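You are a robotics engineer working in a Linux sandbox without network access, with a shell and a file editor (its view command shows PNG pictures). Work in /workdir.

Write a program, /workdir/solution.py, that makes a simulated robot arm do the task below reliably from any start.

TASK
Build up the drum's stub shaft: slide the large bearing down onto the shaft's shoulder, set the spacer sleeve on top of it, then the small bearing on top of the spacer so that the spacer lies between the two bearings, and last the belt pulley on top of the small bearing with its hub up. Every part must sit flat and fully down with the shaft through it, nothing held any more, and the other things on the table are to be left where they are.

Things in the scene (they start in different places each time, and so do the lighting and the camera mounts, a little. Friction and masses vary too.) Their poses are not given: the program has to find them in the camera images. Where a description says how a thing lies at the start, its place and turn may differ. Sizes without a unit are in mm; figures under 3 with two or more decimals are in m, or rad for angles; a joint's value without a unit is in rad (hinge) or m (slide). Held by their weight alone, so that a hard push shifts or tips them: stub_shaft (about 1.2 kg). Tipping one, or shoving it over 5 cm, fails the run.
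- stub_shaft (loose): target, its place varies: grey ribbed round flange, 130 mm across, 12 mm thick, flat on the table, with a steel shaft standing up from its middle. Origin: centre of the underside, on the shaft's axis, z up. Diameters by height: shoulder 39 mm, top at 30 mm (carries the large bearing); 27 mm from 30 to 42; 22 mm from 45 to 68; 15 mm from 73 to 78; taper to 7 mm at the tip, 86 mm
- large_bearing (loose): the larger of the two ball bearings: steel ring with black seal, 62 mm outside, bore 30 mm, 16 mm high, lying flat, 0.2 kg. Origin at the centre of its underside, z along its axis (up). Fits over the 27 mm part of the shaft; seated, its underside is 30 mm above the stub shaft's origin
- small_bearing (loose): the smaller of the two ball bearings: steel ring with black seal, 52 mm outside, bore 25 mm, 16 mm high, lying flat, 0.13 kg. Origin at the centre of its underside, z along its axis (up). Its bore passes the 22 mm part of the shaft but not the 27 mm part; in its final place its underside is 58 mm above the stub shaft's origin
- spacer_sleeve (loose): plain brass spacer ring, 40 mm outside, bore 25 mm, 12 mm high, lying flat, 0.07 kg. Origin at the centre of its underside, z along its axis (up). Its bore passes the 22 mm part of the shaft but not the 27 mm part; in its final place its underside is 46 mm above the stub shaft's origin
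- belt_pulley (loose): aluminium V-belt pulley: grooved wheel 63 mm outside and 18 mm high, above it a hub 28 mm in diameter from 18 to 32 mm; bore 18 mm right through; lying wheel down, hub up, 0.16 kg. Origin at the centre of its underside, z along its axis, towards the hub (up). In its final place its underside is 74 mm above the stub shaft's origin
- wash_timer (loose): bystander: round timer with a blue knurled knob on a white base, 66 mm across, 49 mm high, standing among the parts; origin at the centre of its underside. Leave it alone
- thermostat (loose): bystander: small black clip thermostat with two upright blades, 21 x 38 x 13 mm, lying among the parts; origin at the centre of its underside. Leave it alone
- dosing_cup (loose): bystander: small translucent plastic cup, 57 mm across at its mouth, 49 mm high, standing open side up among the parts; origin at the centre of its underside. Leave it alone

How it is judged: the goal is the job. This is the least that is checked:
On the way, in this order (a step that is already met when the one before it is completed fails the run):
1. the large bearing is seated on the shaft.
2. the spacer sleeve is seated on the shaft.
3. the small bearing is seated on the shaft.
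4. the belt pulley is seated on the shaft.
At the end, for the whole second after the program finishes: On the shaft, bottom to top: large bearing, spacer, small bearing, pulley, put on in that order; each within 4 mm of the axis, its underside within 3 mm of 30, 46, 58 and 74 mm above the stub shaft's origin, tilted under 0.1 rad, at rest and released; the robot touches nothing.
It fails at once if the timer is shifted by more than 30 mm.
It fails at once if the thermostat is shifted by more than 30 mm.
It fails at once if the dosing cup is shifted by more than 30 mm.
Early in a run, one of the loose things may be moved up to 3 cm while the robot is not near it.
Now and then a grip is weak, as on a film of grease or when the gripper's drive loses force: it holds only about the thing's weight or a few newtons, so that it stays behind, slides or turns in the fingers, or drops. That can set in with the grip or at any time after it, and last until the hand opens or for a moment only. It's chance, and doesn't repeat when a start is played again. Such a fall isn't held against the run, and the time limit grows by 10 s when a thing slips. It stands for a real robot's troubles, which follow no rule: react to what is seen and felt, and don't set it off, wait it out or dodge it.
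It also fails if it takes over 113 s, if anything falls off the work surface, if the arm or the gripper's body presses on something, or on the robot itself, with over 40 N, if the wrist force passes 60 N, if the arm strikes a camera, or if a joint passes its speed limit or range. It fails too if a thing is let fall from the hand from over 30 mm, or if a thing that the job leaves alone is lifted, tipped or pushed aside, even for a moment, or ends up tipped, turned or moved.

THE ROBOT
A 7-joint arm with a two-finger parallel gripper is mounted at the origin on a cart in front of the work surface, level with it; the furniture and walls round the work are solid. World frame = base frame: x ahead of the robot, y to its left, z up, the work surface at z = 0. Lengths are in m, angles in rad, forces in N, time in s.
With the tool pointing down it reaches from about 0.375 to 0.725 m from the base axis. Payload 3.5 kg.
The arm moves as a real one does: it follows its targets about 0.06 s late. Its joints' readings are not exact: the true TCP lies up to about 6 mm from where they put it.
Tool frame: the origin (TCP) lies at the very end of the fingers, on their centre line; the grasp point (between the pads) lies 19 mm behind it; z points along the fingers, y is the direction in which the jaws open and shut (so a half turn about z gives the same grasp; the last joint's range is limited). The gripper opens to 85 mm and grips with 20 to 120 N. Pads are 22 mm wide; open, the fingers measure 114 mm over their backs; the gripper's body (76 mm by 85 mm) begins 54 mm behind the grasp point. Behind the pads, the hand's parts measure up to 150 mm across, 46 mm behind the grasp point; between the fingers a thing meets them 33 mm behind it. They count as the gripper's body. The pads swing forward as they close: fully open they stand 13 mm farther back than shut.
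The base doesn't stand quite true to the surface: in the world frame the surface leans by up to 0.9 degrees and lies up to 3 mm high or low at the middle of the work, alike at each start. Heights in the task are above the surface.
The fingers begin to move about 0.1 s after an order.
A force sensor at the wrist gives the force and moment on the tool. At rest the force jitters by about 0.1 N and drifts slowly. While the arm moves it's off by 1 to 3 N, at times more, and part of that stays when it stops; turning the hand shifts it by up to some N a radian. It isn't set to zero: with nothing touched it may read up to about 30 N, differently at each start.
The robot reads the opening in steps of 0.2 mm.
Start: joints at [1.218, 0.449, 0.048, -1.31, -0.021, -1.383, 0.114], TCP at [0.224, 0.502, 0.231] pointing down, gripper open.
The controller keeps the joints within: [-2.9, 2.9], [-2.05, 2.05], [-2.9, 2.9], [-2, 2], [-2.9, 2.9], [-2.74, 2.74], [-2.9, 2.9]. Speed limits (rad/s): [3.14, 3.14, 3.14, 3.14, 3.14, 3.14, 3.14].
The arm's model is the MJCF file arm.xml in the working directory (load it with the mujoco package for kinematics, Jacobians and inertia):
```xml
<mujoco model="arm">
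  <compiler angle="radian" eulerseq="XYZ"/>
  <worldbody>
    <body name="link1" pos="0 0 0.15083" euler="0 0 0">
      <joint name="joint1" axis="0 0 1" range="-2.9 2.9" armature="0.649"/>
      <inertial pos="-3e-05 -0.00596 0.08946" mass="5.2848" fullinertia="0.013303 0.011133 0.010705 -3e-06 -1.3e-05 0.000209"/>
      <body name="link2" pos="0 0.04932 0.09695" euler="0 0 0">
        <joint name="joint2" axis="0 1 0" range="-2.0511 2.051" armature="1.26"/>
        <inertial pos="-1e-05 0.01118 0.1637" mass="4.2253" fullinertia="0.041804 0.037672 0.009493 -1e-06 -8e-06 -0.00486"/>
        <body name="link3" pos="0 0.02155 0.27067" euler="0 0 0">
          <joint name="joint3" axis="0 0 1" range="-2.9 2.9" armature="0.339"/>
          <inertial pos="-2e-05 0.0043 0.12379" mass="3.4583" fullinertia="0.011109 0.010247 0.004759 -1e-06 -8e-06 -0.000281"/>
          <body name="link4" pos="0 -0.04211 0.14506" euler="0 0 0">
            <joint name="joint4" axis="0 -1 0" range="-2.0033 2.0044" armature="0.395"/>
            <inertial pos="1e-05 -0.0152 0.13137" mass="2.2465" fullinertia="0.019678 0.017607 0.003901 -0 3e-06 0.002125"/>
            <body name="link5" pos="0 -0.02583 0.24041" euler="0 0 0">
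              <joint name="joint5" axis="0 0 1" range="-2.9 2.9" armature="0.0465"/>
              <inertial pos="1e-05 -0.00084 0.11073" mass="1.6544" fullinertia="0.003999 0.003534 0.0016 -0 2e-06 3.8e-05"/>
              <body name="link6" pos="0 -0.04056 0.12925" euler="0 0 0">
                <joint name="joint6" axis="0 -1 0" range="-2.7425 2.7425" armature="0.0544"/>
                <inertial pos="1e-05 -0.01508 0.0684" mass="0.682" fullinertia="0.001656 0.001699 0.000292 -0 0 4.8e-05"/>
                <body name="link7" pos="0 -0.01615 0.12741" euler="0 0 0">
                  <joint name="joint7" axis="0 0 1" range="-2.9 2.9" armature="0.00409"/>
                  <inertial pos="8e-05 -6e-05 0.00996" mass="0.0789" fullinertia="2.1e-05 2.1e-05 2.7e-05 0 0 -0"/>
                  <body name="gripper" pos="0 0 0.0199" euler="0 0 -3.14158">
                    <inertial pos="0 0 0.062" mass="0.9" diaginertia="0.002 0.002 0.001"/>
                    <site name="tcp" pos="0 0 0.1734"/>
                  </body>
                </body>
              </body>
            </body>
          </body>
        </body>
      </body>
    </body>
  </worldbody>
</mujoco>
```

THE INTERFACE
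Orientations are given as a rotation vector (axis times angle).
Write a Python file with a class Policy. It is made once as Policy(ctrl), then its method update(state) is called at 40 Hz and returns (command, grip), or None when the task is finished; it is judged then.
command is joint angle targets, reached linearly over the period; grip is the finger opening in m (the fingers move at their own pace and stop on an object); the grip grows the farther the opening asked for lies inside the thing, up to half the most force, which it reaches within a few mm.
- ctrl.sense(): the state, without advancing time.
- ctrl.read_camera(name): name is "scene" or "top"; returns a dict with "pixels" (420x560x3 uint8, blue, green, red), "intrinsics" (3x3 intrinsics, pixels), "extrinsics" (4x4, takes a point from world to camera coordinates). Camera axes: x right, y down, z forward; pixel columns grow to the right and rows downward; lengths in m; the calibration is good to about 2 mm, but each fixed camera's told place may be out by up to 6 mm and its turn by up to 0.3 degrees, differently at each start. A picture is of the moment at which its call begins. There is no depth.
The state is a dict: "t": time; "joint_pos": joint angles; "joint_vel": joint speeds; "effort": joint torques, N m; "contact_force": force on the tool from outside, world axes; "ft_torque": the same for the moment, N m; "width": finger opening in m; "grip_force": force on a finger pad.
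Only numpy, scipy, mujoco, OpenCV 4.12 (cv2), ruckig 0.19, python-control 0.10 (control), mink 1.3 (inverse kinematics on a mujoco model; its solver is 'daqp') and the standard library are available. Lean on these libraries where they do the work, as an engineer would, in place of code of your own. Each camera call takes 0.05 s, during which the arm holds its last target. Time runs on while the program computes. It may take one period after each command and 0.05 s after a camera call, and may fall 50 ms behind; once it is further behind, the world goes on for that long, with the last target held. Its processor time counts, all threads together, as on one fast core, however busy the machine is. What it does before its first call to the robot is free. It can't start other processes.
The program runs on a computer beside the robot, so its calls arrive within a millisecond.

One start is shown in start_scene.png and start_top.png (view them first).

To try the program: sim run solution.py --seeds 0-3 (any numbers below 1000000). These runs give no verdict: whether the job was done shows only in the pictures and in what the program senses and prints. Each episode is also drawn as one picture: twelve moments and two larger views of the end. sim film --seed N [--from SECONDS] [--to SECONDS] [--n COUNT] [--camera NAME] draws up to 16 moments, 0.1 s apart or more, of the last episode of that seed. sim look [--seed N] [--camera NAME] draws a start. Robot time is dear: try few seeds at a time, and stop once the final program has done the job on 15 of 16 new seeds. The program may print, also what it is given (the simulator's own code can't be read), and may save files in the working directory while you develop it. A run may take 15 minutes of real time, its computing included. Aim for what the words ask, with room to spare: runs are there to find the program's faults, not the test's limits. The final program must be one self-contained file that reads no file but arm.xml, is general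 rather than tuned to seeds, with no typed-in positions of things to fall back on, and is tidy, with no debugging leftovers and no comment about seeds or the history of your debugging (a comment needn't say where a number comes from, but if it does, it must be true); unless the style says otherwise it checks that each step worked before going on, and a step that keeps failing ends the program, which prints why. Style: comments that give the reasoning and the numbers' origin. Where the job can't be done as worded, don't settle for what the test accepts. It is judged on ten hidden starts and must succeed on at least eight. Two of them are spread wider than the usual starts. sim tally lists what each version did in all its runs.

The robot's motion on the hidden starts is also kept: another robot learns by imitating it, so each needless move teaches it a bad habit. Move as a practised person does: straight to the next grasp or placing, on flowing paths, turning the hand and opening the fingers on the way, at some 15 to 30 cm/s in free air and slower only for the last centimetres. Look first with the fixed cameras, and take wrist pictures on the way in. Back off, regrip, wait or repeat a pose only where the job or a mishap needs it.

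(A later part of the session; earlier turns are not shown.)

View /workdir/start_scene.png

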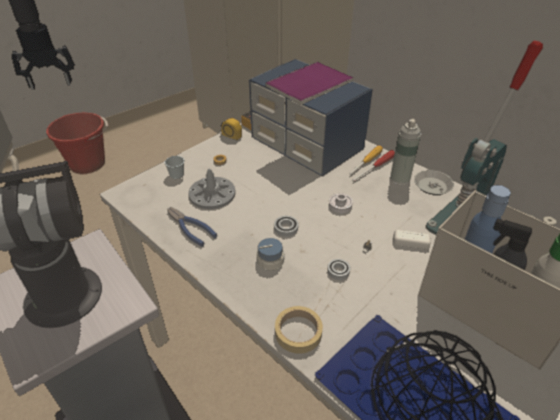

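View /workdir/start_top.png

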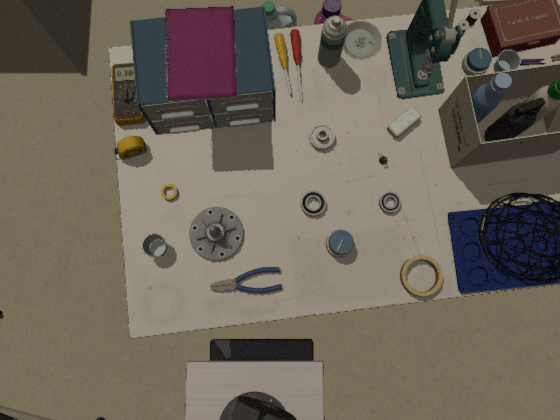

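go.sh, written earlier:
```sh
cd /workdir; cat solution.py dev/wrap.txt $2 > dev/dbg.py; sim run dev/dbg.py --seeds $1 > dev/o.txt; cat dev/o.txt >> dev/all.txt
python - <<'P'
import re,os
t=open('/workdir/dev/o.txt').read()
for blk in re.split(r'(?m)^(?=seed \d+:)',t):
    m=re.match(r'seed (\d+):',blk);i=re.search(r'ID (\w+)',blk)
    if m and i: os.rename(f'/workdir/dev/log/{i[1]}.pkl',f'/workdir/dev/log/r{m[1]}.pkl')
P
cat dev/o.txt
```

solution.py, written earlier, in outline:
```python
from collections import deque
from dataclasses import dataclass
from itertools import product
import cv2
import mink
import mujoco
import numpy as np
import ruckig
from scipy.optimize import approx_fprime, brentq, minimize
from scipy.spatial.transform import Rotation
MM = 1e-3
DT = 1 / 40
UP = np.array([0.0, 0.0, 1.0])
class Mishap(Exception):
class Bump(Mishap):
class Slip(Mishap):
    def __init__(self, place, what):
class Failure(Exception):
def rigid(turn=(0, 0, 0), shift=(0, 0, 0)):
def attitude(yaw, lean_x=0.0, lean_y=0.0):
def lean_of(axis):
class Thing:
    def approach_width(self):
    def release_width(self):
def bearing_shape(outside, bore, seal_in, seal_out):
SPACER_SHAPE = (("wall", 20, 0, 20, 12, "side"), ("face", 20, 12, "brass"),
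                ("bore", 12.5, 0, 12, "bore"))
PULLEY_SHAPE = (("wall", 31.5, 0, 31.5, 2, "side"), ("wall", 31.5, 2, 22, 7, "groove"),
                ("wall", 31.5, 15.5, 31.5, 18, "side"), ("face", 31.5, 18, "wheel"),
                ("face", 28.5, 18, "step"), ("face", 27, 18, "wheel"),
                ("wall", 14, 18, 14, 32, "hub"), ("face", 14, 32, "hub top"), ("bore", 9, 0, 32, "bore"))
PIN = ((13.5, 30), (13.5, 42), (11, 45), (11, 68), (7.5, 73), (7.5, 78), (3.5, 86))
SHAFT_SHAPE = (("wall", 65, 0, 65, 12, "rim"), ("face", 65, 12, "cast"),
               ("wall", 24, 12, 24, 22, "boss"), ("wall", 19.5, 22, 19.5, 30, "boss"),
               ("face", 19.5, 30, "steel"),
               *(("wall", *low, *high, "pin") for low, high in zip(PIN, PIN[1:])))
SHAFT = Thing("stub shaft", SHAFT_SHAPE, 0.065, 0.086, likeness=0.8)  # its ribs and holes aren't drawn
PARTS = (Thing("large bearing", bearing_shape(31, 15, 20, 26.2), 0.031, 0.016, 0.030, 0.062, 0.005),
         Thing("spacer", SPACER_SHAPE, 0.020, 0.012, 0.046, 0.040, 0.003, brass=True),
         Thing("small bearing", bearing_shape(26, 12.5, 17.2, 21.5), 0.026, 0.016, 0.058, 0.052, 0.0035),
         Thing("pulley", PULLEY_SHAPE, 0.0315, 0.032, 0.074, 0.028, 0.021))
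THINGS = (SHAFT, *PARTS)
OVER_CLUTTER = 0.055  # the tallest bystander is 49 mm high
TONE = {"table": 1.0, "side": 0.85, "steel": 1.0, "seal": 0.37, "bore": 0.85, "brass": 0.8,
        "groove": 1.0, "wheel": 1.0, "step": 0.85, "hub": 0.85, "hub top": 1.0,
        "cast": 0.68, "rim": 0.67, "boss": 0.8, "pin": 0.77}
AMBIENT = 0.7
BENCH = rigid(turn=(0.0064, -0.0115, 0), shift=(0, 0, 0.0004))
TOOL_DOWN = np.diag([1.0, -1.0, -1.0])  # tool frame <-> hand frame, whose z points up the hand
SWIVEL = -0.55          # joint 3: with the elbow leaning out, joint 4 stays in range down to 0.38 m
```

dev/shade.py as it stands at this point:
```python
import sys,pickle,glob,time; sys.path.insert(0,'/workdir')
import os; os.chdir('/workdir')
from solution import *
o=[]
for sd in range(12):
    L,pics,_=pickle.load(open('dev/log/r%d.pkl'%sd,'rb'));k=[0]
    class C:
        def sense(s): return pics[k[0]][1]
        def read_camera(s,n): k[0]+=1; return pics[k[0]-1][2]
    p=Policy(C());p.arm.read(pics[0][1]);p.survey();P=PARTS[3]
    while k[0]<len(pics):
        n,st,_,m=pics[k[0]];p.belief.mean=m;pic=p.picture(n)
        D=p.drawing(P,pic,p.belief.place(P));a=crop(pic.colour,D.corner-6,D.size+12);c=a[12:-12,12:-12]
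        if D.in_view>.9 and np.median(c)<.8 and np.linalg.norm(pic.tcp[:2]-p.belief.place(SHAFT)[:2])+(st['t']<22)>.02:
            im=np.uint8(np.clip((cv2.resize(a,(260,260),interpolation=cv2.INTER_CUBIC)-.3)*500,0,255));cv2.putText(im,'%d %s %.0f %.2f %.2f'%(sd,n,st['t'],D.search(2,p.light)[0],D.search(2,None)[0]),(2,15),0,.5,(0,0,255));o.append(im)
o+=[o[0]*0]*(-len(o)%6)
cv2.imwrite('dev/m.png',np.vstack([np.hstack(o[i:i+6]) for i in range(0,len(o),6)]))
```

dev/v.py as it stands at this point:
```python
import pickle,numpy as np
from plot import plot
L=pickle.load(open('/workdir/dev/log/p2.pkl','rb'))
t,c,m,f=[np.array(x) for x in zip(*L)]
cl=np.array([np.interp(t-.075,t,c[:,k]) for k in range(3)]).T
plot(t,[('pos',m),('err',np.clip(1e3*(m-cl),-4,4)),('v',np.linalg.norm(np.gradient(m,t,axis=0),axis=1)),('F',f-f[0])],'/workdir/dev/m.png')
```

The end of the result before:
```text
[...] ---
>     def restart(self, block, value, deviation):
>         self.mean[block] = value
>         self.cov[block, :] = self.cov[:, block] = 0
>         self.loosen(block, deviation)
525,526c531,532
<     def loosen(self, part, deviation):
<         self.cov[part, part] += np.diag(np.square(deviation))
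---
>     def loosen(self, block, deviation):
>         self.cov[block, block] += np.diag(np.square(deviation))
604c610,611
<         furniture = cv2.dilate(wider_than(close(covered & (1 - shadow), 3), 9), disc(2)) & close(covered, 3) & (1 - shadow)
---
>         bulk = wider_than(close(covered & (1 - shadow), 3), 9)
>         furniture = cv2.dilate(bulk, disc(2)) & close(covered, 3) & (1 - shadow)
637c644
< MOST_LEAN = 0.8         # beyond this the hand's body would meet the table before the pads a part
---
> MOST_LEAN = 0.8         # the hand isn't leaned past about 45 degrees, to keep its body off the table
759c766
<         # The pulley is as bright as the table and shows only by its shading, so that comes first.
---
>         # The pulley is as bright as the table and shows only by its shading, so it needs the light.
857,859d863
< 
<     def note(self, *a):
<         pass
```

```bash
cd /workdir && SRC=dev/v2.py bash dev/go.sh 204 | grep -v " track \(spacer\|pulley\|small\)" | cut -c1-200
```

```text
seed 204: ran (30.72 s, 0.77 s of it while the program computed)
  peaks (forces smoothed over 0.04 s; joint_speed as a share of its limit): {'wrist_N': 15.89, 'joint_speed': 0.59}
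  printed:
      0.05 survey stub shaft [0.74 0.26 0.21] [0.53 0.05 0.  ] grip [0. 0. 0.]
      0.05 survey large bearing [0.91 0.29 0.32] [ 0.62 -0.29  0.  ] grip [0. 0. 0.]
      0.05 survey spacer [0.79 0.27 0.36] [ 0.59 -0.37  0.  ] grip [0. 0. 0.]
      0.05 survey small bearing [0.82 0.3  0.27] [0.45 0.16 0.  ] grip [0. 0. 0.]
      0.05 survey pulley [0.67 0.34 0.29] [ 0.45 -0.22  0.  ] grip [0. 0. 0.]
      4.44 track large bearing scene 0.861 [6 5] 1 grip [0. 0. 0.]
      4.44 MOVED large bearing [  1.09 -20.56  -0.  ] grip [0. 0. 0.]
      5.74 held large bearing scene 0.849 [1.74 0.33] 0.587 grip [-0.03  0.   -0.  ]
      5.74 track stub shaft scene 0.757 [0 0] 1 grip [-0.39 -0.02 -0.01]
      7.87 held large bearing scene 0.791 [0.35 0.07] 0.742 grip [-0.29 -0.02 -0.01]
      7.87 track stub shaft scene 0.873 [0 0] 0.976 grip [-1.25 -0.24 -0.05]
      9.92 seat large bearing -0.00022 [-0.13  0.12  3.73] grip [-1.3  -0.24 -0.05]
    10.1 s, large bearing: seated, felt -0.2 mm from the height expected
      13.42 held spacer scene 0.774 [-0.15 -0.24] 0.414 grip [ 0.09  0.   -1.89]
      13.42 track stub shaft scene 0.809 [0 0] 0.716 grip [-0.48  0.01 -1.83]
      15.74 held spacer scene 0.772 [ 0.13 -0.1 ] 0.582 grip [-0.48  0.01 -1.83]
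      15.74 track stub shaft scene 0.954 [0 0] 0.701 grip [-0.54 -0.15 -1.77]
      17.44 seat spacer -0.000262 [-0.35  0.69  3.61] grip [-0.54 -0.14 -1.77]
    17.6 s, spacer: seated, felt -0.3 mm from the height expected
      19.94 held small bearing scene 0 [-5 -5] 0.299 grip [-0.   0.  -0.5]
      19.94 track stub shaft scene 0.938 [0 0] 0.706 grip [-0.   0.  -0.5]
      21.27 held small bearing scene 0.733 [-0.01 -0.04] 0.676 grip [-0.   0.  -0.5]
      21.27 track stub shaft scene 0.959 [0 0] 0.687 grip [ 0.04  0.01 -0.47]
      22.67 seat small bearing 0.000162 [-0.43  0.    3.71] grip [ 0.04  0.01 -0.48]
    22.8 s, small bearing: seated, felt +0.2 mm from the height expected
      25.54 held pulley scene 0.758 [ 0.2  -0.11] 0.564 grip [ -0.04   0.   -20.86]
      25.54 track stub shaft scene 0.835 [0 0] 0.548 grip [ -0.13  -0.03 -20.81]
      27.34 held pulley scene 0.571 [-0.29  0.16] 0.639 grip [ -0.13  -0.03 -20.81]
      27.34 track stub shaft scene 0.955 [0 0] 0.68 grip [ -0.12   0.43 -20.92]
      28.42 seat pulley -6.41e-05 [-0.05  0.35  5.81] grip [ -0.12   0.43 -20.92]
    28.6 s, pulley: seated, felt -0.1 mm from the height expected
    Done at 29.3 s: all four parts are seated
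    ID b2deac54 robot [ 2.55  1.31  2.93  0.12  1.31 -2.23] shaft [0.53 0.05 0.  ]
seed 204 drawn, picture: /workdir/pics/film_87_204.png
1 run
```

```bash
cd /workdir && cat > dev/gate.py <<'EOF'
import sys,pickle,os,io,contextlib,copy; sys.path.insert(0,'/workdir'); os.chdir('/workdir')
from solution import *
np.set_printoptions(precision=2,suppress=True,linewidth=170)
def record(seed):
    L,pics,_=pickle.load(open('dev/log/r%d.pkl'%seed,'rb')); k=[0]
    class C:
        def sense(s): return pics[k[0]][1]
        def read_camera(s,n): assert pics[k[0]][0]==n; k[0]+=1; return pics[k[0]-1][2]
    p=Policy(C()); f=p.belief.see_held; out=[]
    def w(picture,pixel,dev):
        b=p.belief; pred=lambda state: project(b.camera(picture,state),b.held_place(picture,state))
        J=approx_fprime(b.mean,pred,1e-6);S=J@b.cov@J.T+dev**2*np.eye(2);r=pixel-pred(b.mean)
        c=Belief();c.mean=b.mean.copy();c.cov=b.cov.copy();c.loosen(c.GRIP,(.002,0,.006));c.see_held(picture,pixel,dev)
        out.append('%.1f(%+.1f)'%(np.sqrt(r@np.linalg.solve(S,r)),(c.grip-b.grip)[2]*1e3))
        return f(picture,pixel,dev)
    p.belief.see_held=w
    try:
      with contextlib.redirect_stdout(io.StringIO()):
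        for i,l in enumerate(L):
            st=dict(t=l[0],joint_pos=l[7],contact_force=l[3],width=l[5],grip_force=l[6])
            if p.update(st) is None: break
    except Exception as e: out.append(repr(e))
    print(seed,*out)
for s in map(int,sys.argv[1:]): record(s)
EOF
OMP_NUM_THREADS=1 python dev/gate.py 204 207 0 1 2 3 6 7 8 9 10 11 102 111 114 117
```

```bash
cd /workdir && cat > dev/seatplot.py <<'EOF'
import pickle,numpy as np,sys
import matplotlib; matplotlib.use('Agg'); import matplotlib.pyplot as P
f,ax=P.subplots(3,3,figsize=(18,11))
for j,(s,t0,t1) in enumerate([(204,7.5,10.4),(207,7,9.7),(207,19.3,21.6)]):
    L,_,_=pickle.load(open('/workdir/dev/log/r%d.pkl'%s,'rb'))
    L=[l for l in L if t0<l[0]<t1];t=np.array([l[0] for l in L])
    ax[0,j].plot(t,[l[1][2]*1e3 for l in L],t,[l[2][2]*1e3 for l in L]);ax[0,j].grid()
    F=np.array([l[3] for l in L]);ax[1,j].plot(t,F-F[20]);ax[1,j].grid()
    ax[2,j].plot(t,[l[6] for l in L]);ax[2,j].grid()
P.tight_layout();P.savefig('/workdir/dev/m.png',dpi=80)
EOF
python dev/seatplot.py
```

```text
204 1.0(+0.0) 0.5(-0.2) 0.4(+0.6) 0.3(+0.3) 0.1(+0.1) 0.4(+0.3) 0.7(-0.4)
207 0.5(-0.3) 0.5(+0.4) 0.4(+0.0) 0.4(+0.5) 0.9(+1.2) 1.9(+2.6) 0.4(+0.6) 1.9(-0.2)
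0 0.4(-0.0) 1.2(+1.9) 0.3(+0.5) 0.8(+1.1) 0.6(+0.8)
1 1.5(+1.7) 1.0(-1.6) 0.7(+1.1) 0.5(-0.7) 1.0(+1.7) 0.8(+1.0)
2 0.9(-1.0) 0.5(+0.5) 2.1(-1.3) 1.7(+2.2) 1.2(+1.7)
3 0.4(-0.4) AssertionError()
6 0.4(+0.5) 0.7(-0.9) 0.5(+0.5) 0.2(-0.2) 0.7(-0.1) 1.1(+1.5)
7 0.5(+0.6) 1.0(-1.3) 0.3(-0.4) 0.7(-0.9) 0.5(+0.7) 0.3(+0.1) 1.0(+0.7)
8 0.9(+1.0) 0.3(-0.4) 0.7(+1.1) 0.8(+0.7)
9 0.3(+0.4) 0.4(-0.4) 0.3(+0.5) 1.1(+1.5) 0.2(-0.1) 0.5(+0.5)
10 0.2(+0.1) 0.3(-0.3) 0.5(+0.7) 0.3(-0.4) 0.7(+0.8) 0.4(+0.2) 0.1(+0.1) 1.2(+1.8)
11 1.3(+0.3) 1.5(+2.3) 0.6(+0.3) 0.3(+0.4) 0.5(+0.6) 0.7(+0.9)
102 0.3(+0.5) 0.2(+0.2) 1.3(+1.6) 1.9(+2.6) 0.8(-0.9) AssertionError()
111 0.4(+0.2) 1.3(-1.9) 0.6(+0.2) 0.6(-0.2) 0.4(+0.6) 0.4(+0.5) 0.3(+0.4)
114 1.1(-0.6) 1.6(-2.3) 0.5(+0.6) 0.9(+1.2) 0.7(-0.0) 1.1(+1.5)
117 0.4(+0.3) 0.9(+0.3) 0.3(+0.4) 0.5(+0.0) 0.8(-0.1)
```

View /workdir/dev/m.png

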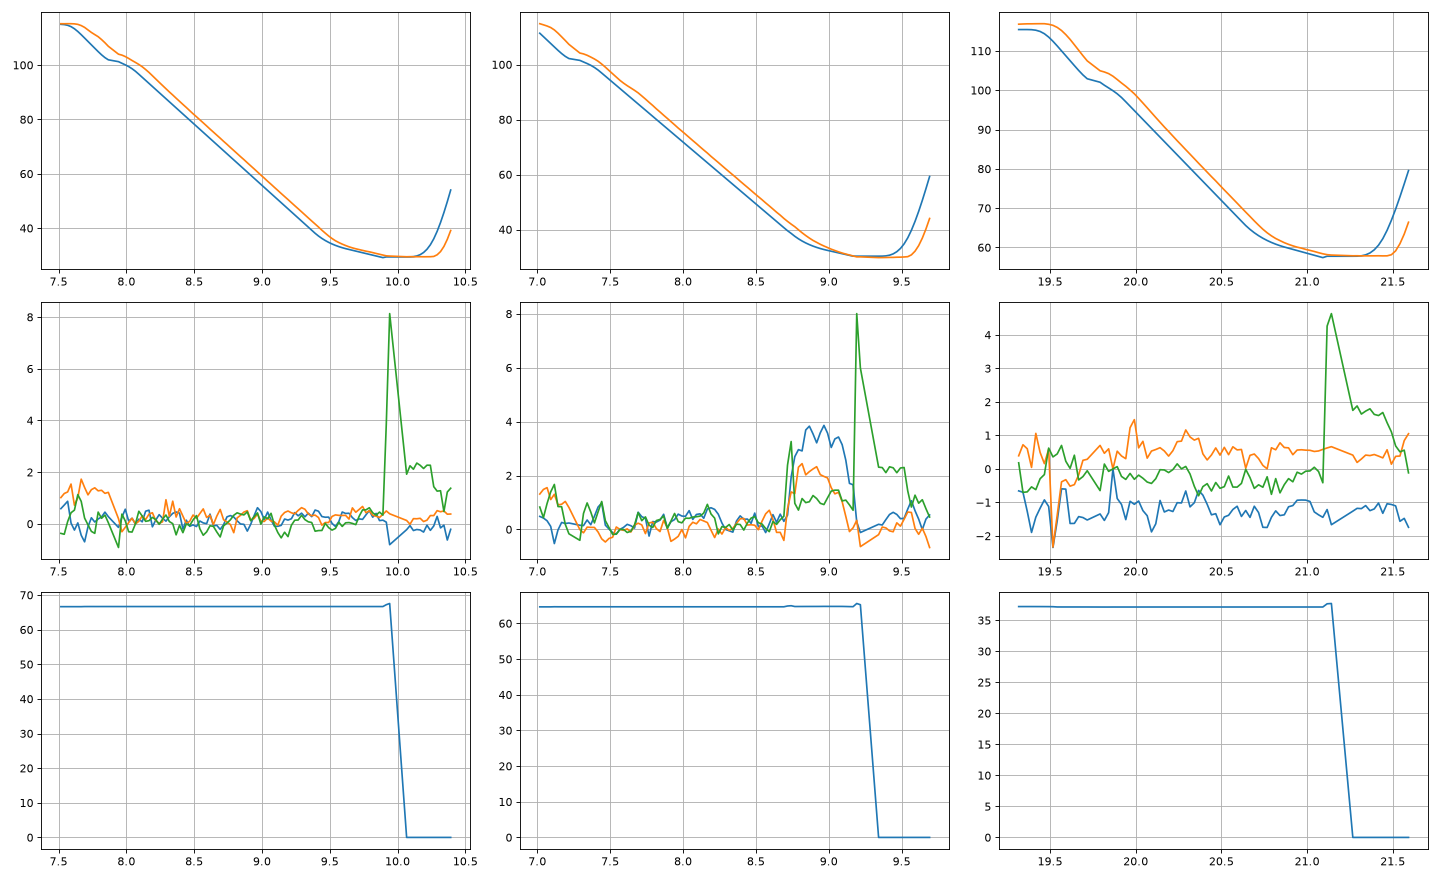

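```bash
cd /workdir && cat > dev/gp.py <<'EOF'
import pickle,numpy as np,sys
import matplotlib; matplotlib.use('Agg'); import matplotlib.pyplot as P
S=list(map(int,sys.argv[1:]))
f,ax=P.subplots(len(S),1,figsize=(18,2.0*len(S)))
for a,s in zip(ax,S):
    L,_,_=pickle.load(open('/workdir/dev/log/r%d.pkl'%s,'rb'))
    t=np.array([l[0] for l in L])
    a.plot(t,[l[6] for l in L],t,[l[5]*1e3 for l in L],t,[l[2][2]*500 for l in L]);a.grid();a.set_ylabel(str(s))
P.tight_layout();P.savefig('/workdir/dev/m.png',dpi=80)
EOF
python dev/gp.py 207 204 102 111 114 117 10
```

View /workdir/dev/m.png

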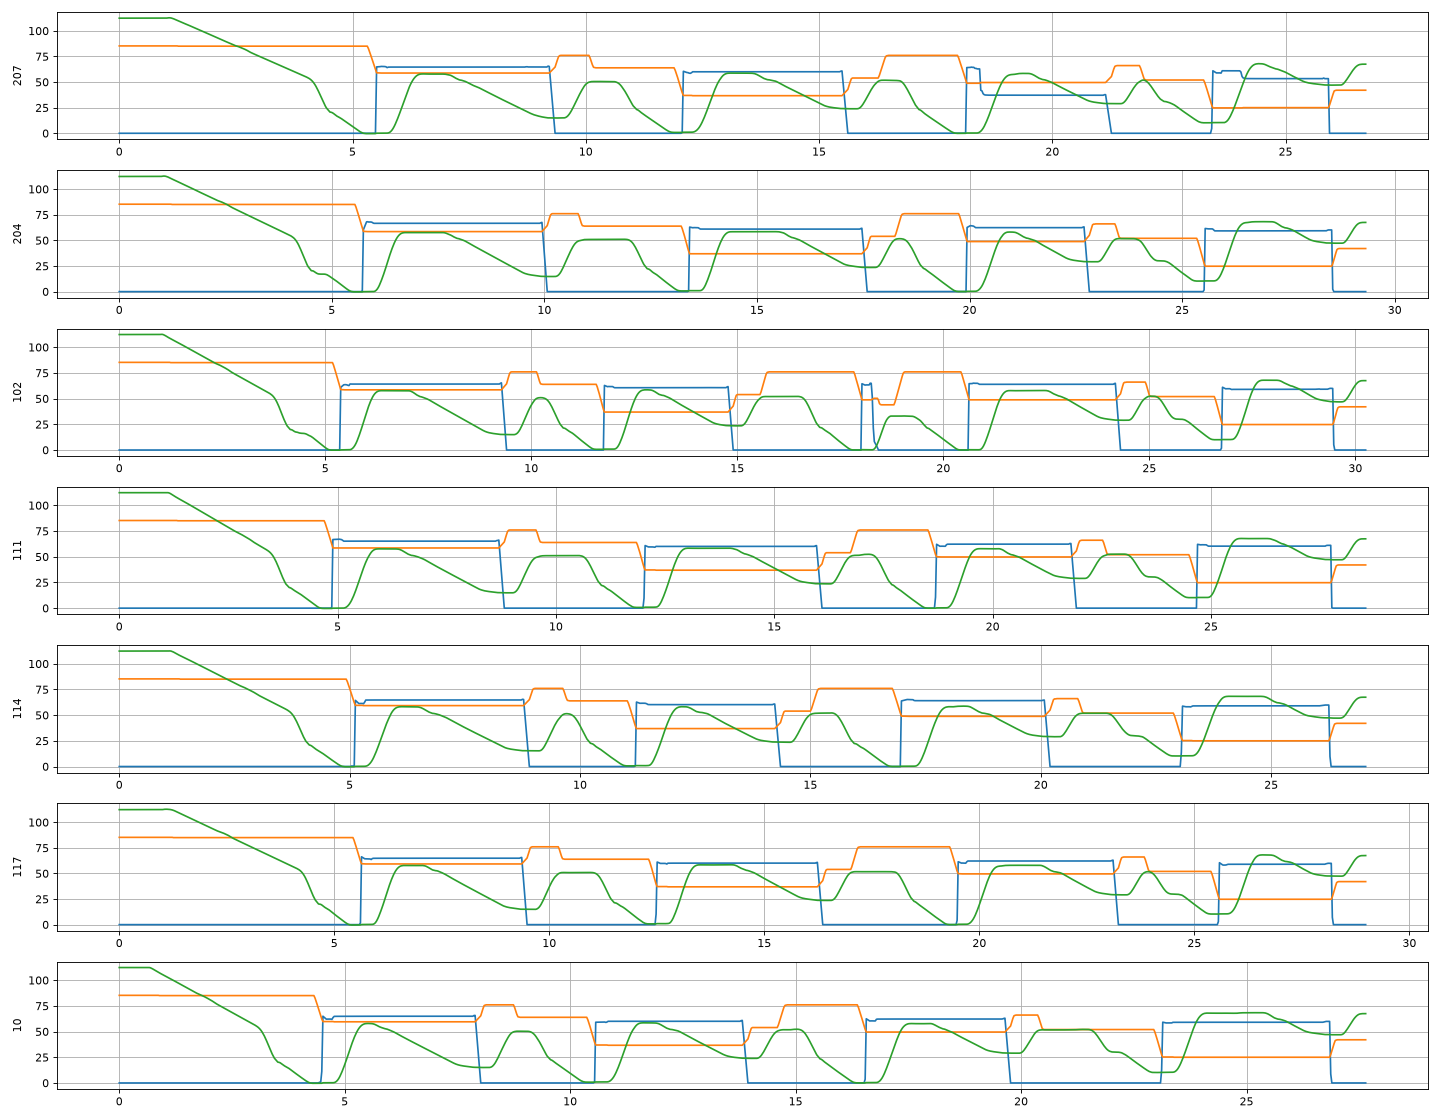

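```bash
cd /workdir && python - <<'EOF'
import pickle,numpy as np,cv2
np.set_printoptions(precision=2,suppress=True,linewidth=170)
L,pics,views=pickle.load(open('dev/log/r207.pkl','rb'))
for a,b in((18.1,18.75),(23.9,24.35)):
    F0=None
    for l in L:
        if a<l[0]<b:
            if F0 is None:F0,T0=l[3],l[4]
            print('%.2f'%l[0],l[2]*1e3,l[3]-F0,l[4]-T0,'%.1f %.1f'%(l[5]*1e3,l[6]))
    print()
ims=[]
for t,n,sc,im,m,sh in views:
    if 17.5<t<20 and n=='small bearing' or 23<t<25 and n=='pulley' or 7<t<7.5 and n=='large bearing':
        im=cv2.resize(np.uint8(np.clip(im*200,0,255)),(400,400),interpolation=cv2.INTER_CUBIC);cv2.putText(im,'%.1f %s'%(t,n),(5,20),0,.6,(0,255,255));ims.append(im)
cv2.imwrite('dev/m.png',np.hstack(ims))
EOF
```

View /workdir/dev/m.png

```text
18.12 [551.05 157.76  -0.06] [0. 0. 0.] [0. 0. 0.] 55.9 0.0
18.14 [551.25 157.69   0.  ] [ 1.25 -0.31  0.75] [-0.03 -0.11  0.  ] 52.2 0.1
18.17 [551.16 157.63   0.51] [-0.46  1.83  8.59] [0.31 0.05 0.  ] 48.8 64.1
18.24 [551.28 157.57   0.54] [ 0.02 -0.49  7.02] [-0.12 -0.05 -0.  ] 48.8 64.3
18.27 [551.27 157.56   0.53] [-0.1   0.46  9.45] [0.05 0.   0.  ] 48.8 64.6
18.29 [551.26 157.54   0.51] [-0.17  0.19  7.91] [ 0.03 -0.01 -0.  ] 48.8 64.4
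18.32 [551.24 157.61   0.51] [ 0.01 -0.05  7.3 ] [-0.   -0.04  0.  ] 48.8 64.4
18.34 [551.24 157.56   0.41] [ 0.04 -0.08  4.4 ] [-0.06 -0.05  0.03] 48.8 63.4
18.37 [551.28 157.55   0.43] [ 0.28 -0.32  1.29] [-0.07 -0.05  0.01] 48.8 63.3
18.39 [551.25 157.54   0.53] [ 2.08  0.44 -3.58] [ 0.04 -0.2  -0.01] 48.8 62.8
18.42 [550.8  157.35   1.06] [ 0.59  0.48 -3.68] [ 0.01 -0.01 -0.01] 48.8 62.8
18.44 [550.31 157.05   2.26] [ 0.13  0.84 -3.76] [ 0.02 -0.02 -0.01] 48.8 62.8
18.47 [549.83 156.75   4.07] [ 0.27  0.55 -2.89] [ 0.02 -0.03 -0.01] 49.6 42.0
18.49 [549.39 156.4    6.58] [-0.01  0.34 -3.69] [-0.01 -0.01 -0.  ] 49.6 41.4
18.52 [548.97 156.17   9.81] [-0.08 -0.19 -3.81] [-0.01 -0.    0.  ] 49.6 38.6
18.54 [548.68 156.1   13.75] [-0.04 -0.15 -3.13] [-0.01  0.01  0.  ] 49.6 37.6
18.57 [548.57 156.09  18.39] [ 0.25 -0.19 -3.37] [ 0. -0.  0.] 49.6 37.4
18.59 [548.71 156.08  23.51] [ 0.07  0.51 -2.91] [ 0.01 -0.01  0.  ] 49.6 37.3
18.62 [549.16 156.11  29.01] [ 0.6   0.46 -2.55] [ 0.01 -0.01  0.  ] 49.6 37.2
18.64 [549.62 155.95  34.76] [-0.06  1.69 -2.9 ] [ 0.12 -0.01 -0.01] 49.6 37.2
18.67 [550.14 155.17  40.86] [ 0.79  1.64 -2.41] [ 0.1  -0.02 -0.  ] 49.6 37.2
18.69 [550.62 153.83  47.04] [ 0.6   1.08 -2.71] [ 0.08 -0.01 -0.01] 49.6 37.2
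18.72 [551.1  151.96  53.33] [ 1.47  1.6  -2.61] [ 0.1  -0.01  0.  ] 49.6 37.2
18.74 [551.61 149.55  59.72] [ 0.47  1.01 -1.94] [ 0.1  -0.02  0.01] 49.6 37.2

23.92 [ 583.66 -201.92   54.62] [0. 0. 0.] [0. 0. 0.] 24.8 61.0
23.94 [ 583.82 -201.81   60.64] [ 0.82 -0.41  0.25] [-0.04 -0.11 -0.01] 24.8 61.0
23.97 [ 583.26 -201.43   66.87] [0.57 0.11 0.3 ] [-0.02 -0.03 -0.  ] 24.8 61.0
23.99 [ 582.48 -200.84   73.22] [ 0.15 -2.36  0.95] [-0.25  0.01 -0.01] 24.8 61.0
24.02 [ 581.8  -199.04   79.59] [-0.79 -2.52  1.58] [-0.27  0.08 -0.01] 24.8 61.0
24.04 [ 581.64 -195.71   85.93] [-0.27 -1.15  1.14] [-0.12  0.03 -0.01] 24.8 59.9
24.07 [ 581.69 -191.65   92.06] [-0.81 -0.54  0.66] [-0.07  0.01 -0.  ] 24.8 55.5
24.09 [ 581.79 -187.21   98.08] [ 0.14 -0.84  0.66] [-0.09  0.    0.  ] 25.0 54.0
24.12 [ 581.98 -182.31  104.  ] [-0.61 -0.9  -0.54] [-0.07  0.05 -0.  ] 25.0 53.8
24.14 [ 582.5  -177.05  109.75] [-0.07 -0.53  1.24] [-0.1  -0.05 -0.01] 25.0 53.5
24.17 [ 582.91 -171.16  115.03] [0.89 0.05 1.03] [-0.08 -0.06 -0.  ] 25.0 53.4
24.19 [ 582.86 -164.94  119.66] [ 0.33 -0.27  1.21] [-0.05 -0.03  0.  ] 25.0 53.4
24.22 [ 582.67 -158.33  123.65] [0.12 0.04 1.3 ] [-0.03 -0.02 -0.  ] 25.0 53.4
24.24 [ 582.24 -151.73  126.98] [ 0.23 -0.38  1.18] [-0.03 -0.    0.  ] 25.0 53.4
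24.27 [ 581.85 -144.8   129.69] [ 0.06 -0.04  0.94] [-0.02  0.   -0.01] 25.0 53.4
24.29 [ 581.46 -137.87  131.9 ] [-0.36 -0.16  0.92] [-0.01  0.   -0.  ] 25.0 53.4
24.32 [ 581.05 -130.88  133.49] [-0.42  0.01  0.9 ] [-0.02 -0.02  0.  ] 25.0 53.4
24.34 [ 580.45 -123.73  134.61] [-0.24  0.19  1.61] [-0.01 -0.02 -0.  ] 25.0 53.4
```

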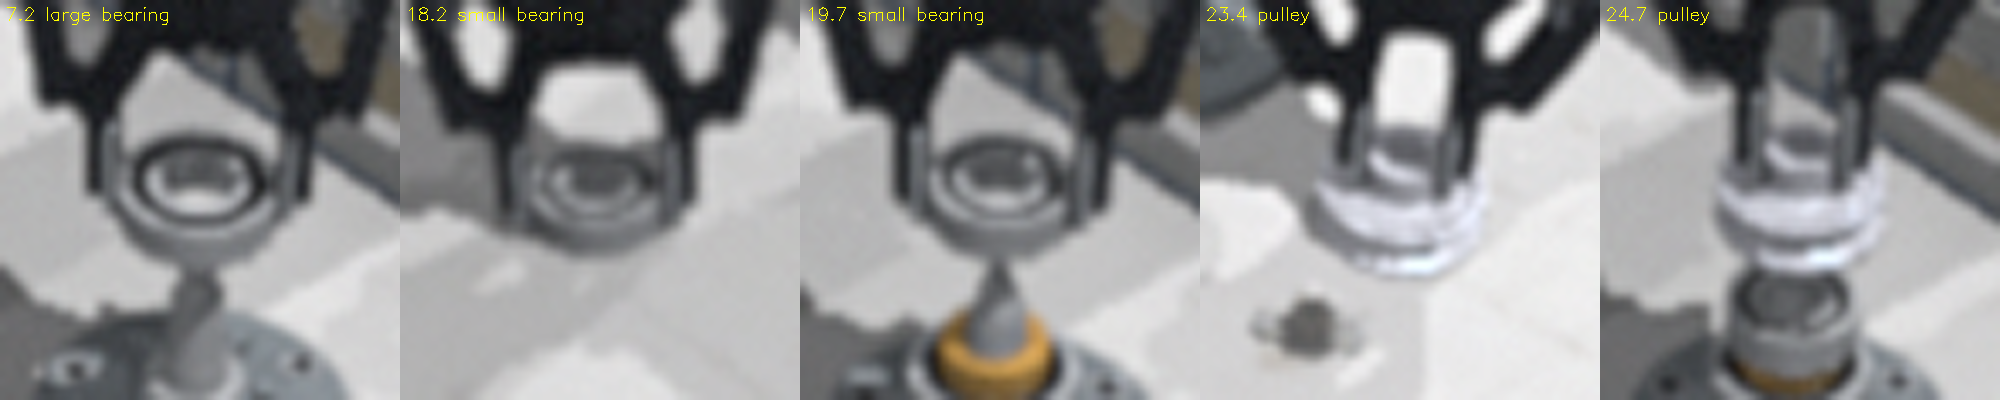

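```bash
cd /workdir && cat > dev/seatdata.py <<'EOF'
import sys,pickle,os,io,contextlib; sys.path.insert(0,'/workdir'); os.chdir('/workdir')
from solution import *
# collects (seed, number of parts seated, hand at the shaft?, picture, belief, light) from logged runs
out=[]
for seed in (204,207,0,1,2,3,6,7,8,9,10,11,102,111,114,117):
    L,pics,_=pickle.load(open('dev/log/r%d.pkl'%seed,'rb')); k=[0]
    class C:
        def sense(s): return pics[k[0]][1]
        def read_camera(s,n): k[0]+=1; return pics[k[0]-1][2]
    p=Policy(C()); p.survey()
    # times of release: grip force falls to 0 while high up
    rel=[];
    for a,b in zip(L,L[1:]):
        if a[6]>20 and b[6]<20 and b[2][2]>.025: rel.append(a[0]-.12)
    assert len(rel)==4,(seed,rel)
    for i,(n,st,r,mean) in enumerate(pics):
        k[0]=i; pic=p.picture(n); mean=pics[min(i+1,len(pics)-1)][3]
        if i<2: mean=p.belief.mean.copy()
        out.append(dict(seed=seed,t=st['t'],n=sum(st['t']>x for x in rel),near=np.linalg.norm((pic.tcp-mean[21:24])[:2])<.02,pic=pic,mean=mean,light=p.light))
pickle.dump(out,open('dev/seat.pkl','wb')); print(len(out))
EOF
OMP_NUM_THREADS=1 python dev/seatdata.py; cat > dev/seat0.py <<'EOF'
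import sys,pickle,os,collections; sys.path.insert(0,'/workdir'); os.chdir('/workdir')
from solution import *
D=pickle.load(open('dev/seat.pkl','rb'));R=collections.defaultdict(list);p=Policy(None)
for d in D:
    p.belief.mean=d['mean'];p.light=d['light']
    for k,tag in((d['n']-1,'there'),(d['n'],'absent')):
        if not 0<=k<4 or tag=='absent' and d['near']: continue
        p.stack=list(PARTS[:k]);s=p.sighting(PARTS[k],[d['pic']],p.belief.place(SHAFT)+UP*PARTS[k].seat,reach=1)
        if s: R[k,d['pic'].name,tag,'hand' if d['near'] else 'free'].append(s+.12)
for key in sorted(R): print(key,len(R[key]),np.round(np.percentile(R[key],[0,10,50,90,100]),2))
EOF
OMP_NUM_THREADS=1 python dev/seat0.py
```

```text
359
(0, 'scene', 'absent', 'free') 43 [0.02 0.08 0.17 0.23 0.27]
(0, 'scene', 'there', 'free') 26 [0.43 0.54 0.63 0.68 0.78]
(0, 'scene', 'there', 'hand') 30 [0.21 0.37 0.53 0.6  0.76]
(0, 'top', 'absent', 'free') 17 [0.22 0.28 0.32 0.44 0.45]
(0, 'top', 'there', 'free') 1 [0.72 0.72 0.72 0.72 0.72]
(1, 'scene', 'absent', 'free') 26 [-0.03 -0.03 -0.02  0.    0.05]
(1, 'scene', 'there', 'free') 34 [0.73 0.74 0.84 0.85 0.86]
(1, 'scene', 'there', 'hand') 16 [0.71 0.73 0.82 0.85 0.86]
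(1, 'top', 'absent', 'free') 1 [-0.02 -0.02 -0.02 -0.02 -0.02]
(2, 'scene', 'absent', 'free') 34 [-0.08 -0.07 -0.    0.05  0.13]
(2, 'scene', 'there', 'free') 23 [0.29 0.29 0.37 0.51 0.53]
(2, 'scene', 'there', 'hand') 18 [0.02 0.11 0.24 0.32 0.34]
(3, 'scene', 'absent', 'free') 23 [-0.12 -0.06  0.04  0.15  0.16]
(3, 'scene', 'there', 'hand') 17 [0.11 0.21 0.42 0.61 0.69]
```

```bash
cd /workdir && cat > dev/seat1.py <<'EOF'
import sys,pickle,os,collections,time; sys.path.insert(0,'/workdir'); os.chdir('/workdir')
import solution
from solution import *
class T(dict):
    def __missing__(s,k): return s[k.rstrip('0123456789')]
solution.TONE=T(TONE)
def built_up(count,lift=0):
    shape,top=list(SHAFT_SHAPE[:5]),30
    for k,part in enumerate(PARTS[:count]):
        seat=part.seat/MM+lift*(k==count-1);top=seat+part.height/MM
        for kind,*s,surface in part.shape:
            if kind=='wall': shape.append((kind,s[0],s[1]+seat,s[2],s[3]+seat,f'{surface}{k}'))
            elif kind=='face': shape.append((kind,s[0],s[1]+seat,f'{surface}{k}'))
            elif top>86: shape.append((kind,s[0],s[1]+seat,s[2]+seat,f'{surface}{k}'))
            else: shape.append(('face',s[0],s[2]+seat,f'seal{k}9'))
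    shape+=[('wall',r0,max(z0,top),r1,z1,'pin') for (r0,z0),(r1,z1) in zip(PIN,PIN[1:]) if z1>top]
    return Thing('stack',tuple(shape),.065,.086)
D=pickle.load(open('dev/seat.pkl','rb'));R=collections.defaultdict(list);p=Policy(None);ims=[]
for d in D:
    p.belief.mean=d['mean'];p.light=d['light'];sh=p.belief.place(SHAFT)
    for k,tag in((d['n']-1,'there'),(d['n'],'absent')):
        if not 0<=k<4 or tag=='absent' and d['near']: continue
        part=PARTS[k];sc=[]
        for c in(k+1,k):
            dr=p.drawing(built_up(c),d['pic'],sh)
            reg=dr.shrink(dr.area([project(dr.camera,cylinder(sh,part.radius+.003,part.seat-.003,part.seat+part.height+.003))]))>.5
            dr.mask&=reg;dr.in_view=dr.mask.sum()/reg.sum()
            sc.append(dr.search(1,p.light)[0])
            if c==k+1 and tag=='there' and dr.in_view>.4 and d['seed'] in(204,207,3) and d['near']:
                a=crop(d['pic'].colour,dr.corner,dr.size);b=np.dstack([dr.soften(dr.brightness(p.light))]*3)*(.5+.5*dr.mask[...,None])
                ims.append(cv2.resize(np.uint8(np.clip(np.vstack([a,b])*200,0,255)),(170,400),interpolation=cv2.INTER_CUBIC))
        if dr.in_view>.4: R[k,d['pic'].name,tag,'hand' if d['near'] else 'free'].append(sc)
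for key in sorted(R):
    a=np.array(R[key]);print(key,len(a),'with',np.round(np.percentile(a[:,0],[0,10,50,100]),2),'diff',np.round(np.percentile(a[:,0]-a[:,1],[0,10,50,90,100]),2))
cv2.imwrite('dev/m.png',np.hstack(ims[:12]))
EOF
OMP_NUM_THREADS=1 python dev/seat1.py
```

View /workdir/dev/m.png

```text
(0, 'scene', 'absent', 'free') 43 with [0.12 0.16 0.25 0.36] diff [-0.54 -0.51 -0.38 -0.29  0.21]
(0, 'scene', 'there', 'free') 27 with [0.58 0.67 0.8  0.86] diff [0.28 0.37 0.47 0.57 0.61]
(0, 'scene', 'there', 'hand') 32 with [0.57 0.59 0.72 0.83] diff [0.27 0.35 0.45 0.54 0.62]
(0, 'top', 'absent', 'free') 18 with [-0.    0.24  0.3   0.39] diff [-0.45 -0.41 -0.34 -0.24  0.01]
(0, 'top', 'there', 'free') 2 with [0.78 0.79 0.81 0.84] diff [0.21 0.22 0.29 0.36 0.37]
(1, 'scene', 'absent', 'free') 27 with [0.38 0.4  0.55 0.72] diff [-0.45 -0.4  -0.25 -0.05  0.01]
(1, 'scene', 'there', 'free') 34 with [0.83 0.84 0.88 0.91] diff [0.28 0.32 0.48 0.55 0.6 ]
(1, 'scene', 'there', 'hand') 32 with [0.49 0.61 0.75 0.86] diff [-0.05  0.11  0.31  0.48  0.69]
(1, 'top', 'absent', 'free') 2 with [0.77 0.78 0.8  0.82] diff [-0. -0. -0. -0. -0.]
(2, 'scene', 'absent', 'free') 34 with [0.26 0.28 0.34 0.42] diff [-0.63 -0.6  -0.54 -0.44 -0.37]
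(2, 'scene', 'there', 'free') 23 with [0.58 0.65 0.79 0.85] diff [0.06 0.28 0.32 0.38 0.41]
(2, 'scene', 'there', 'hand') 32 with [0.43 0.46 0.57 0.81] diff [0.01 0.05 0.22 0.36 0.4 ]
(3, 'scene', 'absent', 'free') 23 with [-0.03 -0.02  0.09  0.3 ] diff [-0.82 -0.79 -0.68 -0.43 -0.28]
(3, 'scene', 'there', 'hand') 17 with [0.2  0.32 0.55 0.85] diff [0.17 0.23 0.49 0.66 0.73]
```

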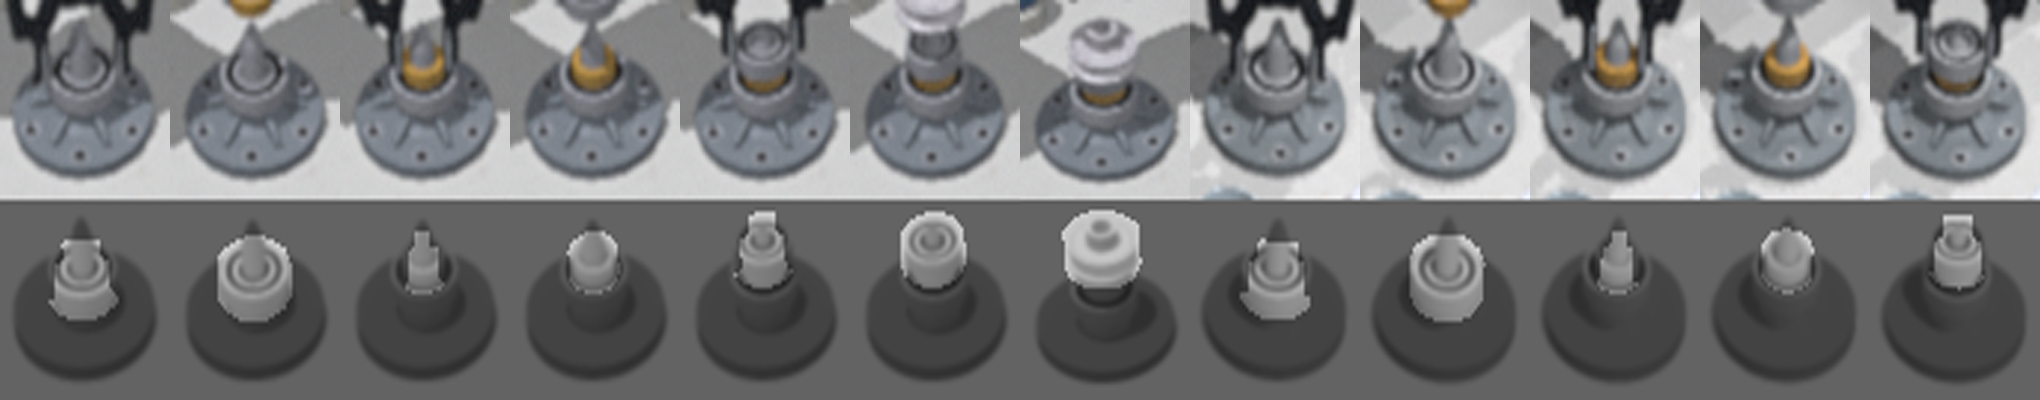

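```bash
cd /workdir && python - <<'EOF'
s=open('dev/seat1.py').read()
s=s[:s.index('D=pickle')]+'''
D=pickle.load(open('dev/seat.pkl','rb'));R=collections.defaultdict(list);p=Policy(None)
for d in D:
    if d['pic'].name!='scene': continue
    p.belief.mean=d['mean'];p.light=d['light'];sh=p.belief.place(SHAFT)
    for k,tag in((d['n']-1,'there'),(d['n'],'absent')):
        if not 0<=k<4 or tag=='absent' and d['near']: continue
        if tag=='there' and d['near'] and d['pic'].tcp[2]>.095 and d['n']<4: continue
        part=PARTS[k];sc=[]
        for c,lift in((k+1,0),(k,0),(k+1,7),(k+1,-7),(k+1,-14)):
            dr=p.drawing(built_up(c,lift),d['pic'],sh)
            reg=dr.shrink(dr.area([project(dr.camera,cylinder(sh,part.radius+.003,part.seat-.003,part.seat+part.height+.003))]))>.5
            dr.mask&=reg;dr.in_view=dr.mask.sum()/reg.sum()
            sc.append([max(dr.search(r,l)[0] for l in (p.light,None)) for r in(0,1)])
        if dr.in_view>.4: R[k,tag,'hand' if d['near'] else 'free'].append(sc)
for r in (0,1):
  print('reach',r)
  for key in sorted(R):
    a=np.array(R[key])[...,r];q=lambda x:np.round(np.percentile(x,[0,10,50,90,100]),2)
    print(key,len(a),'with',q(a[:,0]),'-none',q(a[:,0]-a[:,1]),'-high',q(a[:,0]-a[:,2]),'-low',q(a[:,0]-a[:,3]))
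'''
open('dev/seat2.py','w').write(s)
EOF
OMP_NUM_THREADS=1 python dev/seat2.py
```

```text
reach 0
(0, 'absent', 'free') 43 with [-0.08  0.12  0.21  0.31  0.35] -none [-0.6  -0.53 -0.46 -0.32  0.1 ] -high [-0.15  0.08  0.19  0.32  0.37] -low [-0.25 -0.1  -0.    0.08  0.17]
(0, 'there', 'free') 27 with [0.67 0.69 0.8  0.84 0.86] -none [0.16 0.32 0.43 0.57 0.59] -high [0.47 0.68 0.79 0.84 0.86] -low [0.25 0.4  0.62 0.73 0.78]
(0, 'there', 'hand') 16 with [0.66 0.7  0.76 0.81 0.83] -none [0.25 0.28 0.42 0.57 0.63] -high [0.61 0.68 0.8  0.87 0.98] -low [0.45 0.46 0.53 0.81 0.88]
(1, 'absent', 'free') 27 with [0.55 0.59 0.66 0.76 0.79] -none [-0.26 -0.25 -0.14 -0.04  0.01] -high [-0.03  0.04  0.15  0.21  0.26] -low [-0.19 -0.13 -0.05  0.04  0.06]
(1, 'there', 'free') 34 with [0.71 0.83 0.88 0.9  0.91] -none [0.2  0.3  0.43 0.49 0.52] -high [0.05 0.14 0.21 0.27 0.3 ] -low [0.17 0.2  0.26 0.3  0.35]
(1, 'there', 'hand') 16 with [0.61 0.64 0.75 0.82 0.85] -none [-0.09  0.    0.16  0.39  0.41] -high [-0.09 -0.03  0.07  0.15  0.21] -low [0.12 0.23 0.46 0.66 0.7 ]
(2, 'absent', 'free') 34 with [0.23 0.26 0.33 0.38 0.42] -none [-0.64 -0.63 -0.56 -0.44 -0.37] -high [-0.15 -0.08 -0.04  0.03  0.06] -low [-0.12 -0.09 -0.04  0.14  0.24]
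(2, 'there', 'free') 23 with [0.58 0.71 0.8  0.84 0.85] -none [0.11 0.29 0.36 0.58 0.63] -high [0.21 0.26 0.34 0.48 0.5 ] -low [0.23 0.33 0.51 0.59 0.66]
(2, 'there', 'hand') 16 with [0.6  0.62 0.71 0.77 0.81] -none [0.11 0.24 0.4  0.47 0.63] -high [0.11 0.12 0.26 0.4  0.51] -low [0.35 0.36 0.47 0.58 0.67]
(3, 'absent', 'free') 23 with [-0.03 -0.01  0.04  0.14  0.15] -none [-0.85 -0.8  -0.68 -0.53 -0.43] -high [-0.31 -0.16 -0.05  0.1   0.18] -low [-0.12 -0.1   0.05  0.24  0.37]
(3, 'there', 'hand') 17 with [0.35 0.49 0.66 0.81 0.87] -none [0.32 0.39 0.56 0.71 0.8 ] -high [0.12 0.23 0.42 0.72 0.86] -low [0.   0.12 0.43 0.68 0.79]
reach 1
(0, 'absent', 'free') 43 with [0.12 0.16 0.25 0.35 0.4 ] -none [-0.53 -0.51 -0.39 -0.3   0.07] -high [-0.01  0.08  0.18  0.33  0.4 ] -low [-0.09 -0.06  0.    0.06  0.09]
(0, 'there', 'free') 27 with [0.67 0.71 0.8  0.84 0.86] -none [0.17 0.27 0.37 0.57 0.57] -high [0.16 0.26 0.44 0.52 0.55] -low [0.07 0.09 0.19 0.32 0.42]
(0, 'there', 'hand') 16 with [0.66 0.7  0.76 0.81 0.83] -none [0.11 0.16 0.31 0.53 0.59] -high [0.29 0.32 0.46 0.52 0.53] -low [-0.02  0.02  0.09  0.29  0.42]
(1, 'absent', 'free') 27 with [0.59 0.6  0.68 0.78 0.79] -none [-0.26 -0.23 -0.12 -0.04  0.03] -high [-0.03  0.04  0.16  0.24  0.29] -low [-0.15 -0.13 -0.04  0.04  0.06]
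(1, 'there', 'free') 34 with [0.83 0.84 0.88 0.9  0.91] -none [0.2  0.3  0.43 0.49 0.52] -high [0.05 0.13 0.2  0.23 0.29] -low [0.13 0.19 0.23 0.29 0.31]
(1, 'there', 'hand') 16 with [0.61 0.64 0.75 0.82 0.85] -none [-0.09  0.    0.16  0.39  0.41] -high [-0.09 -0.03  0.08  0.14  0.21] -low [0.1  0.15 0.32 0.45 0.64]
(2, 'absent', 'free') 34 with [0.26 0.28 0.34 0.38 0.42] -none [-0.63 -0.6  -0.54 -0.44 -0.37] -high [-0.15 -0.08 -0.03  0.02  0.04] -low [-0.12 -0.09 -0.02  0.13  0.23]
(2, 'there', 'free') 23 with [0.58 0.71 0.8  0.84 0.85] -none [0.06 0.28 0.34 0.46 0.5 ] -high [0.12 0.13 0.21 0.29 0.29] -low [0.03 0.04 0.28 0.38 0.41]
(2, 'there', 'hand') 16 with [0.6  0.62 0.71 0.77 0.81] -none [0.08 0.19 0.33 0.45 0.5 ] -high [0.11 0.12 0.23 0.31 0.33] -low [0.02 0.08 0.19 0.28 0.44]
(3, 'absent', 'free') 23 with [0.03 0.06 0.11 0.18 0.3 ] -none [-0.77 -0.75 -0.66 -0.45 -0.28] -high [-0.15 -0.08 -0.05  0.13  0.23] -low [-0.05 -0.02  0.    0.13  0.32]
(3, 'there', 'hand') 17 with [0.42 0.5  0.67 0.83 0.87] -none [0.29 0.32 0.52 0.69 0.77] -high [0.02 0.08 0.25 0.39 0.52] -low [-0.    0.02  0.18  0.35  0.39]
```

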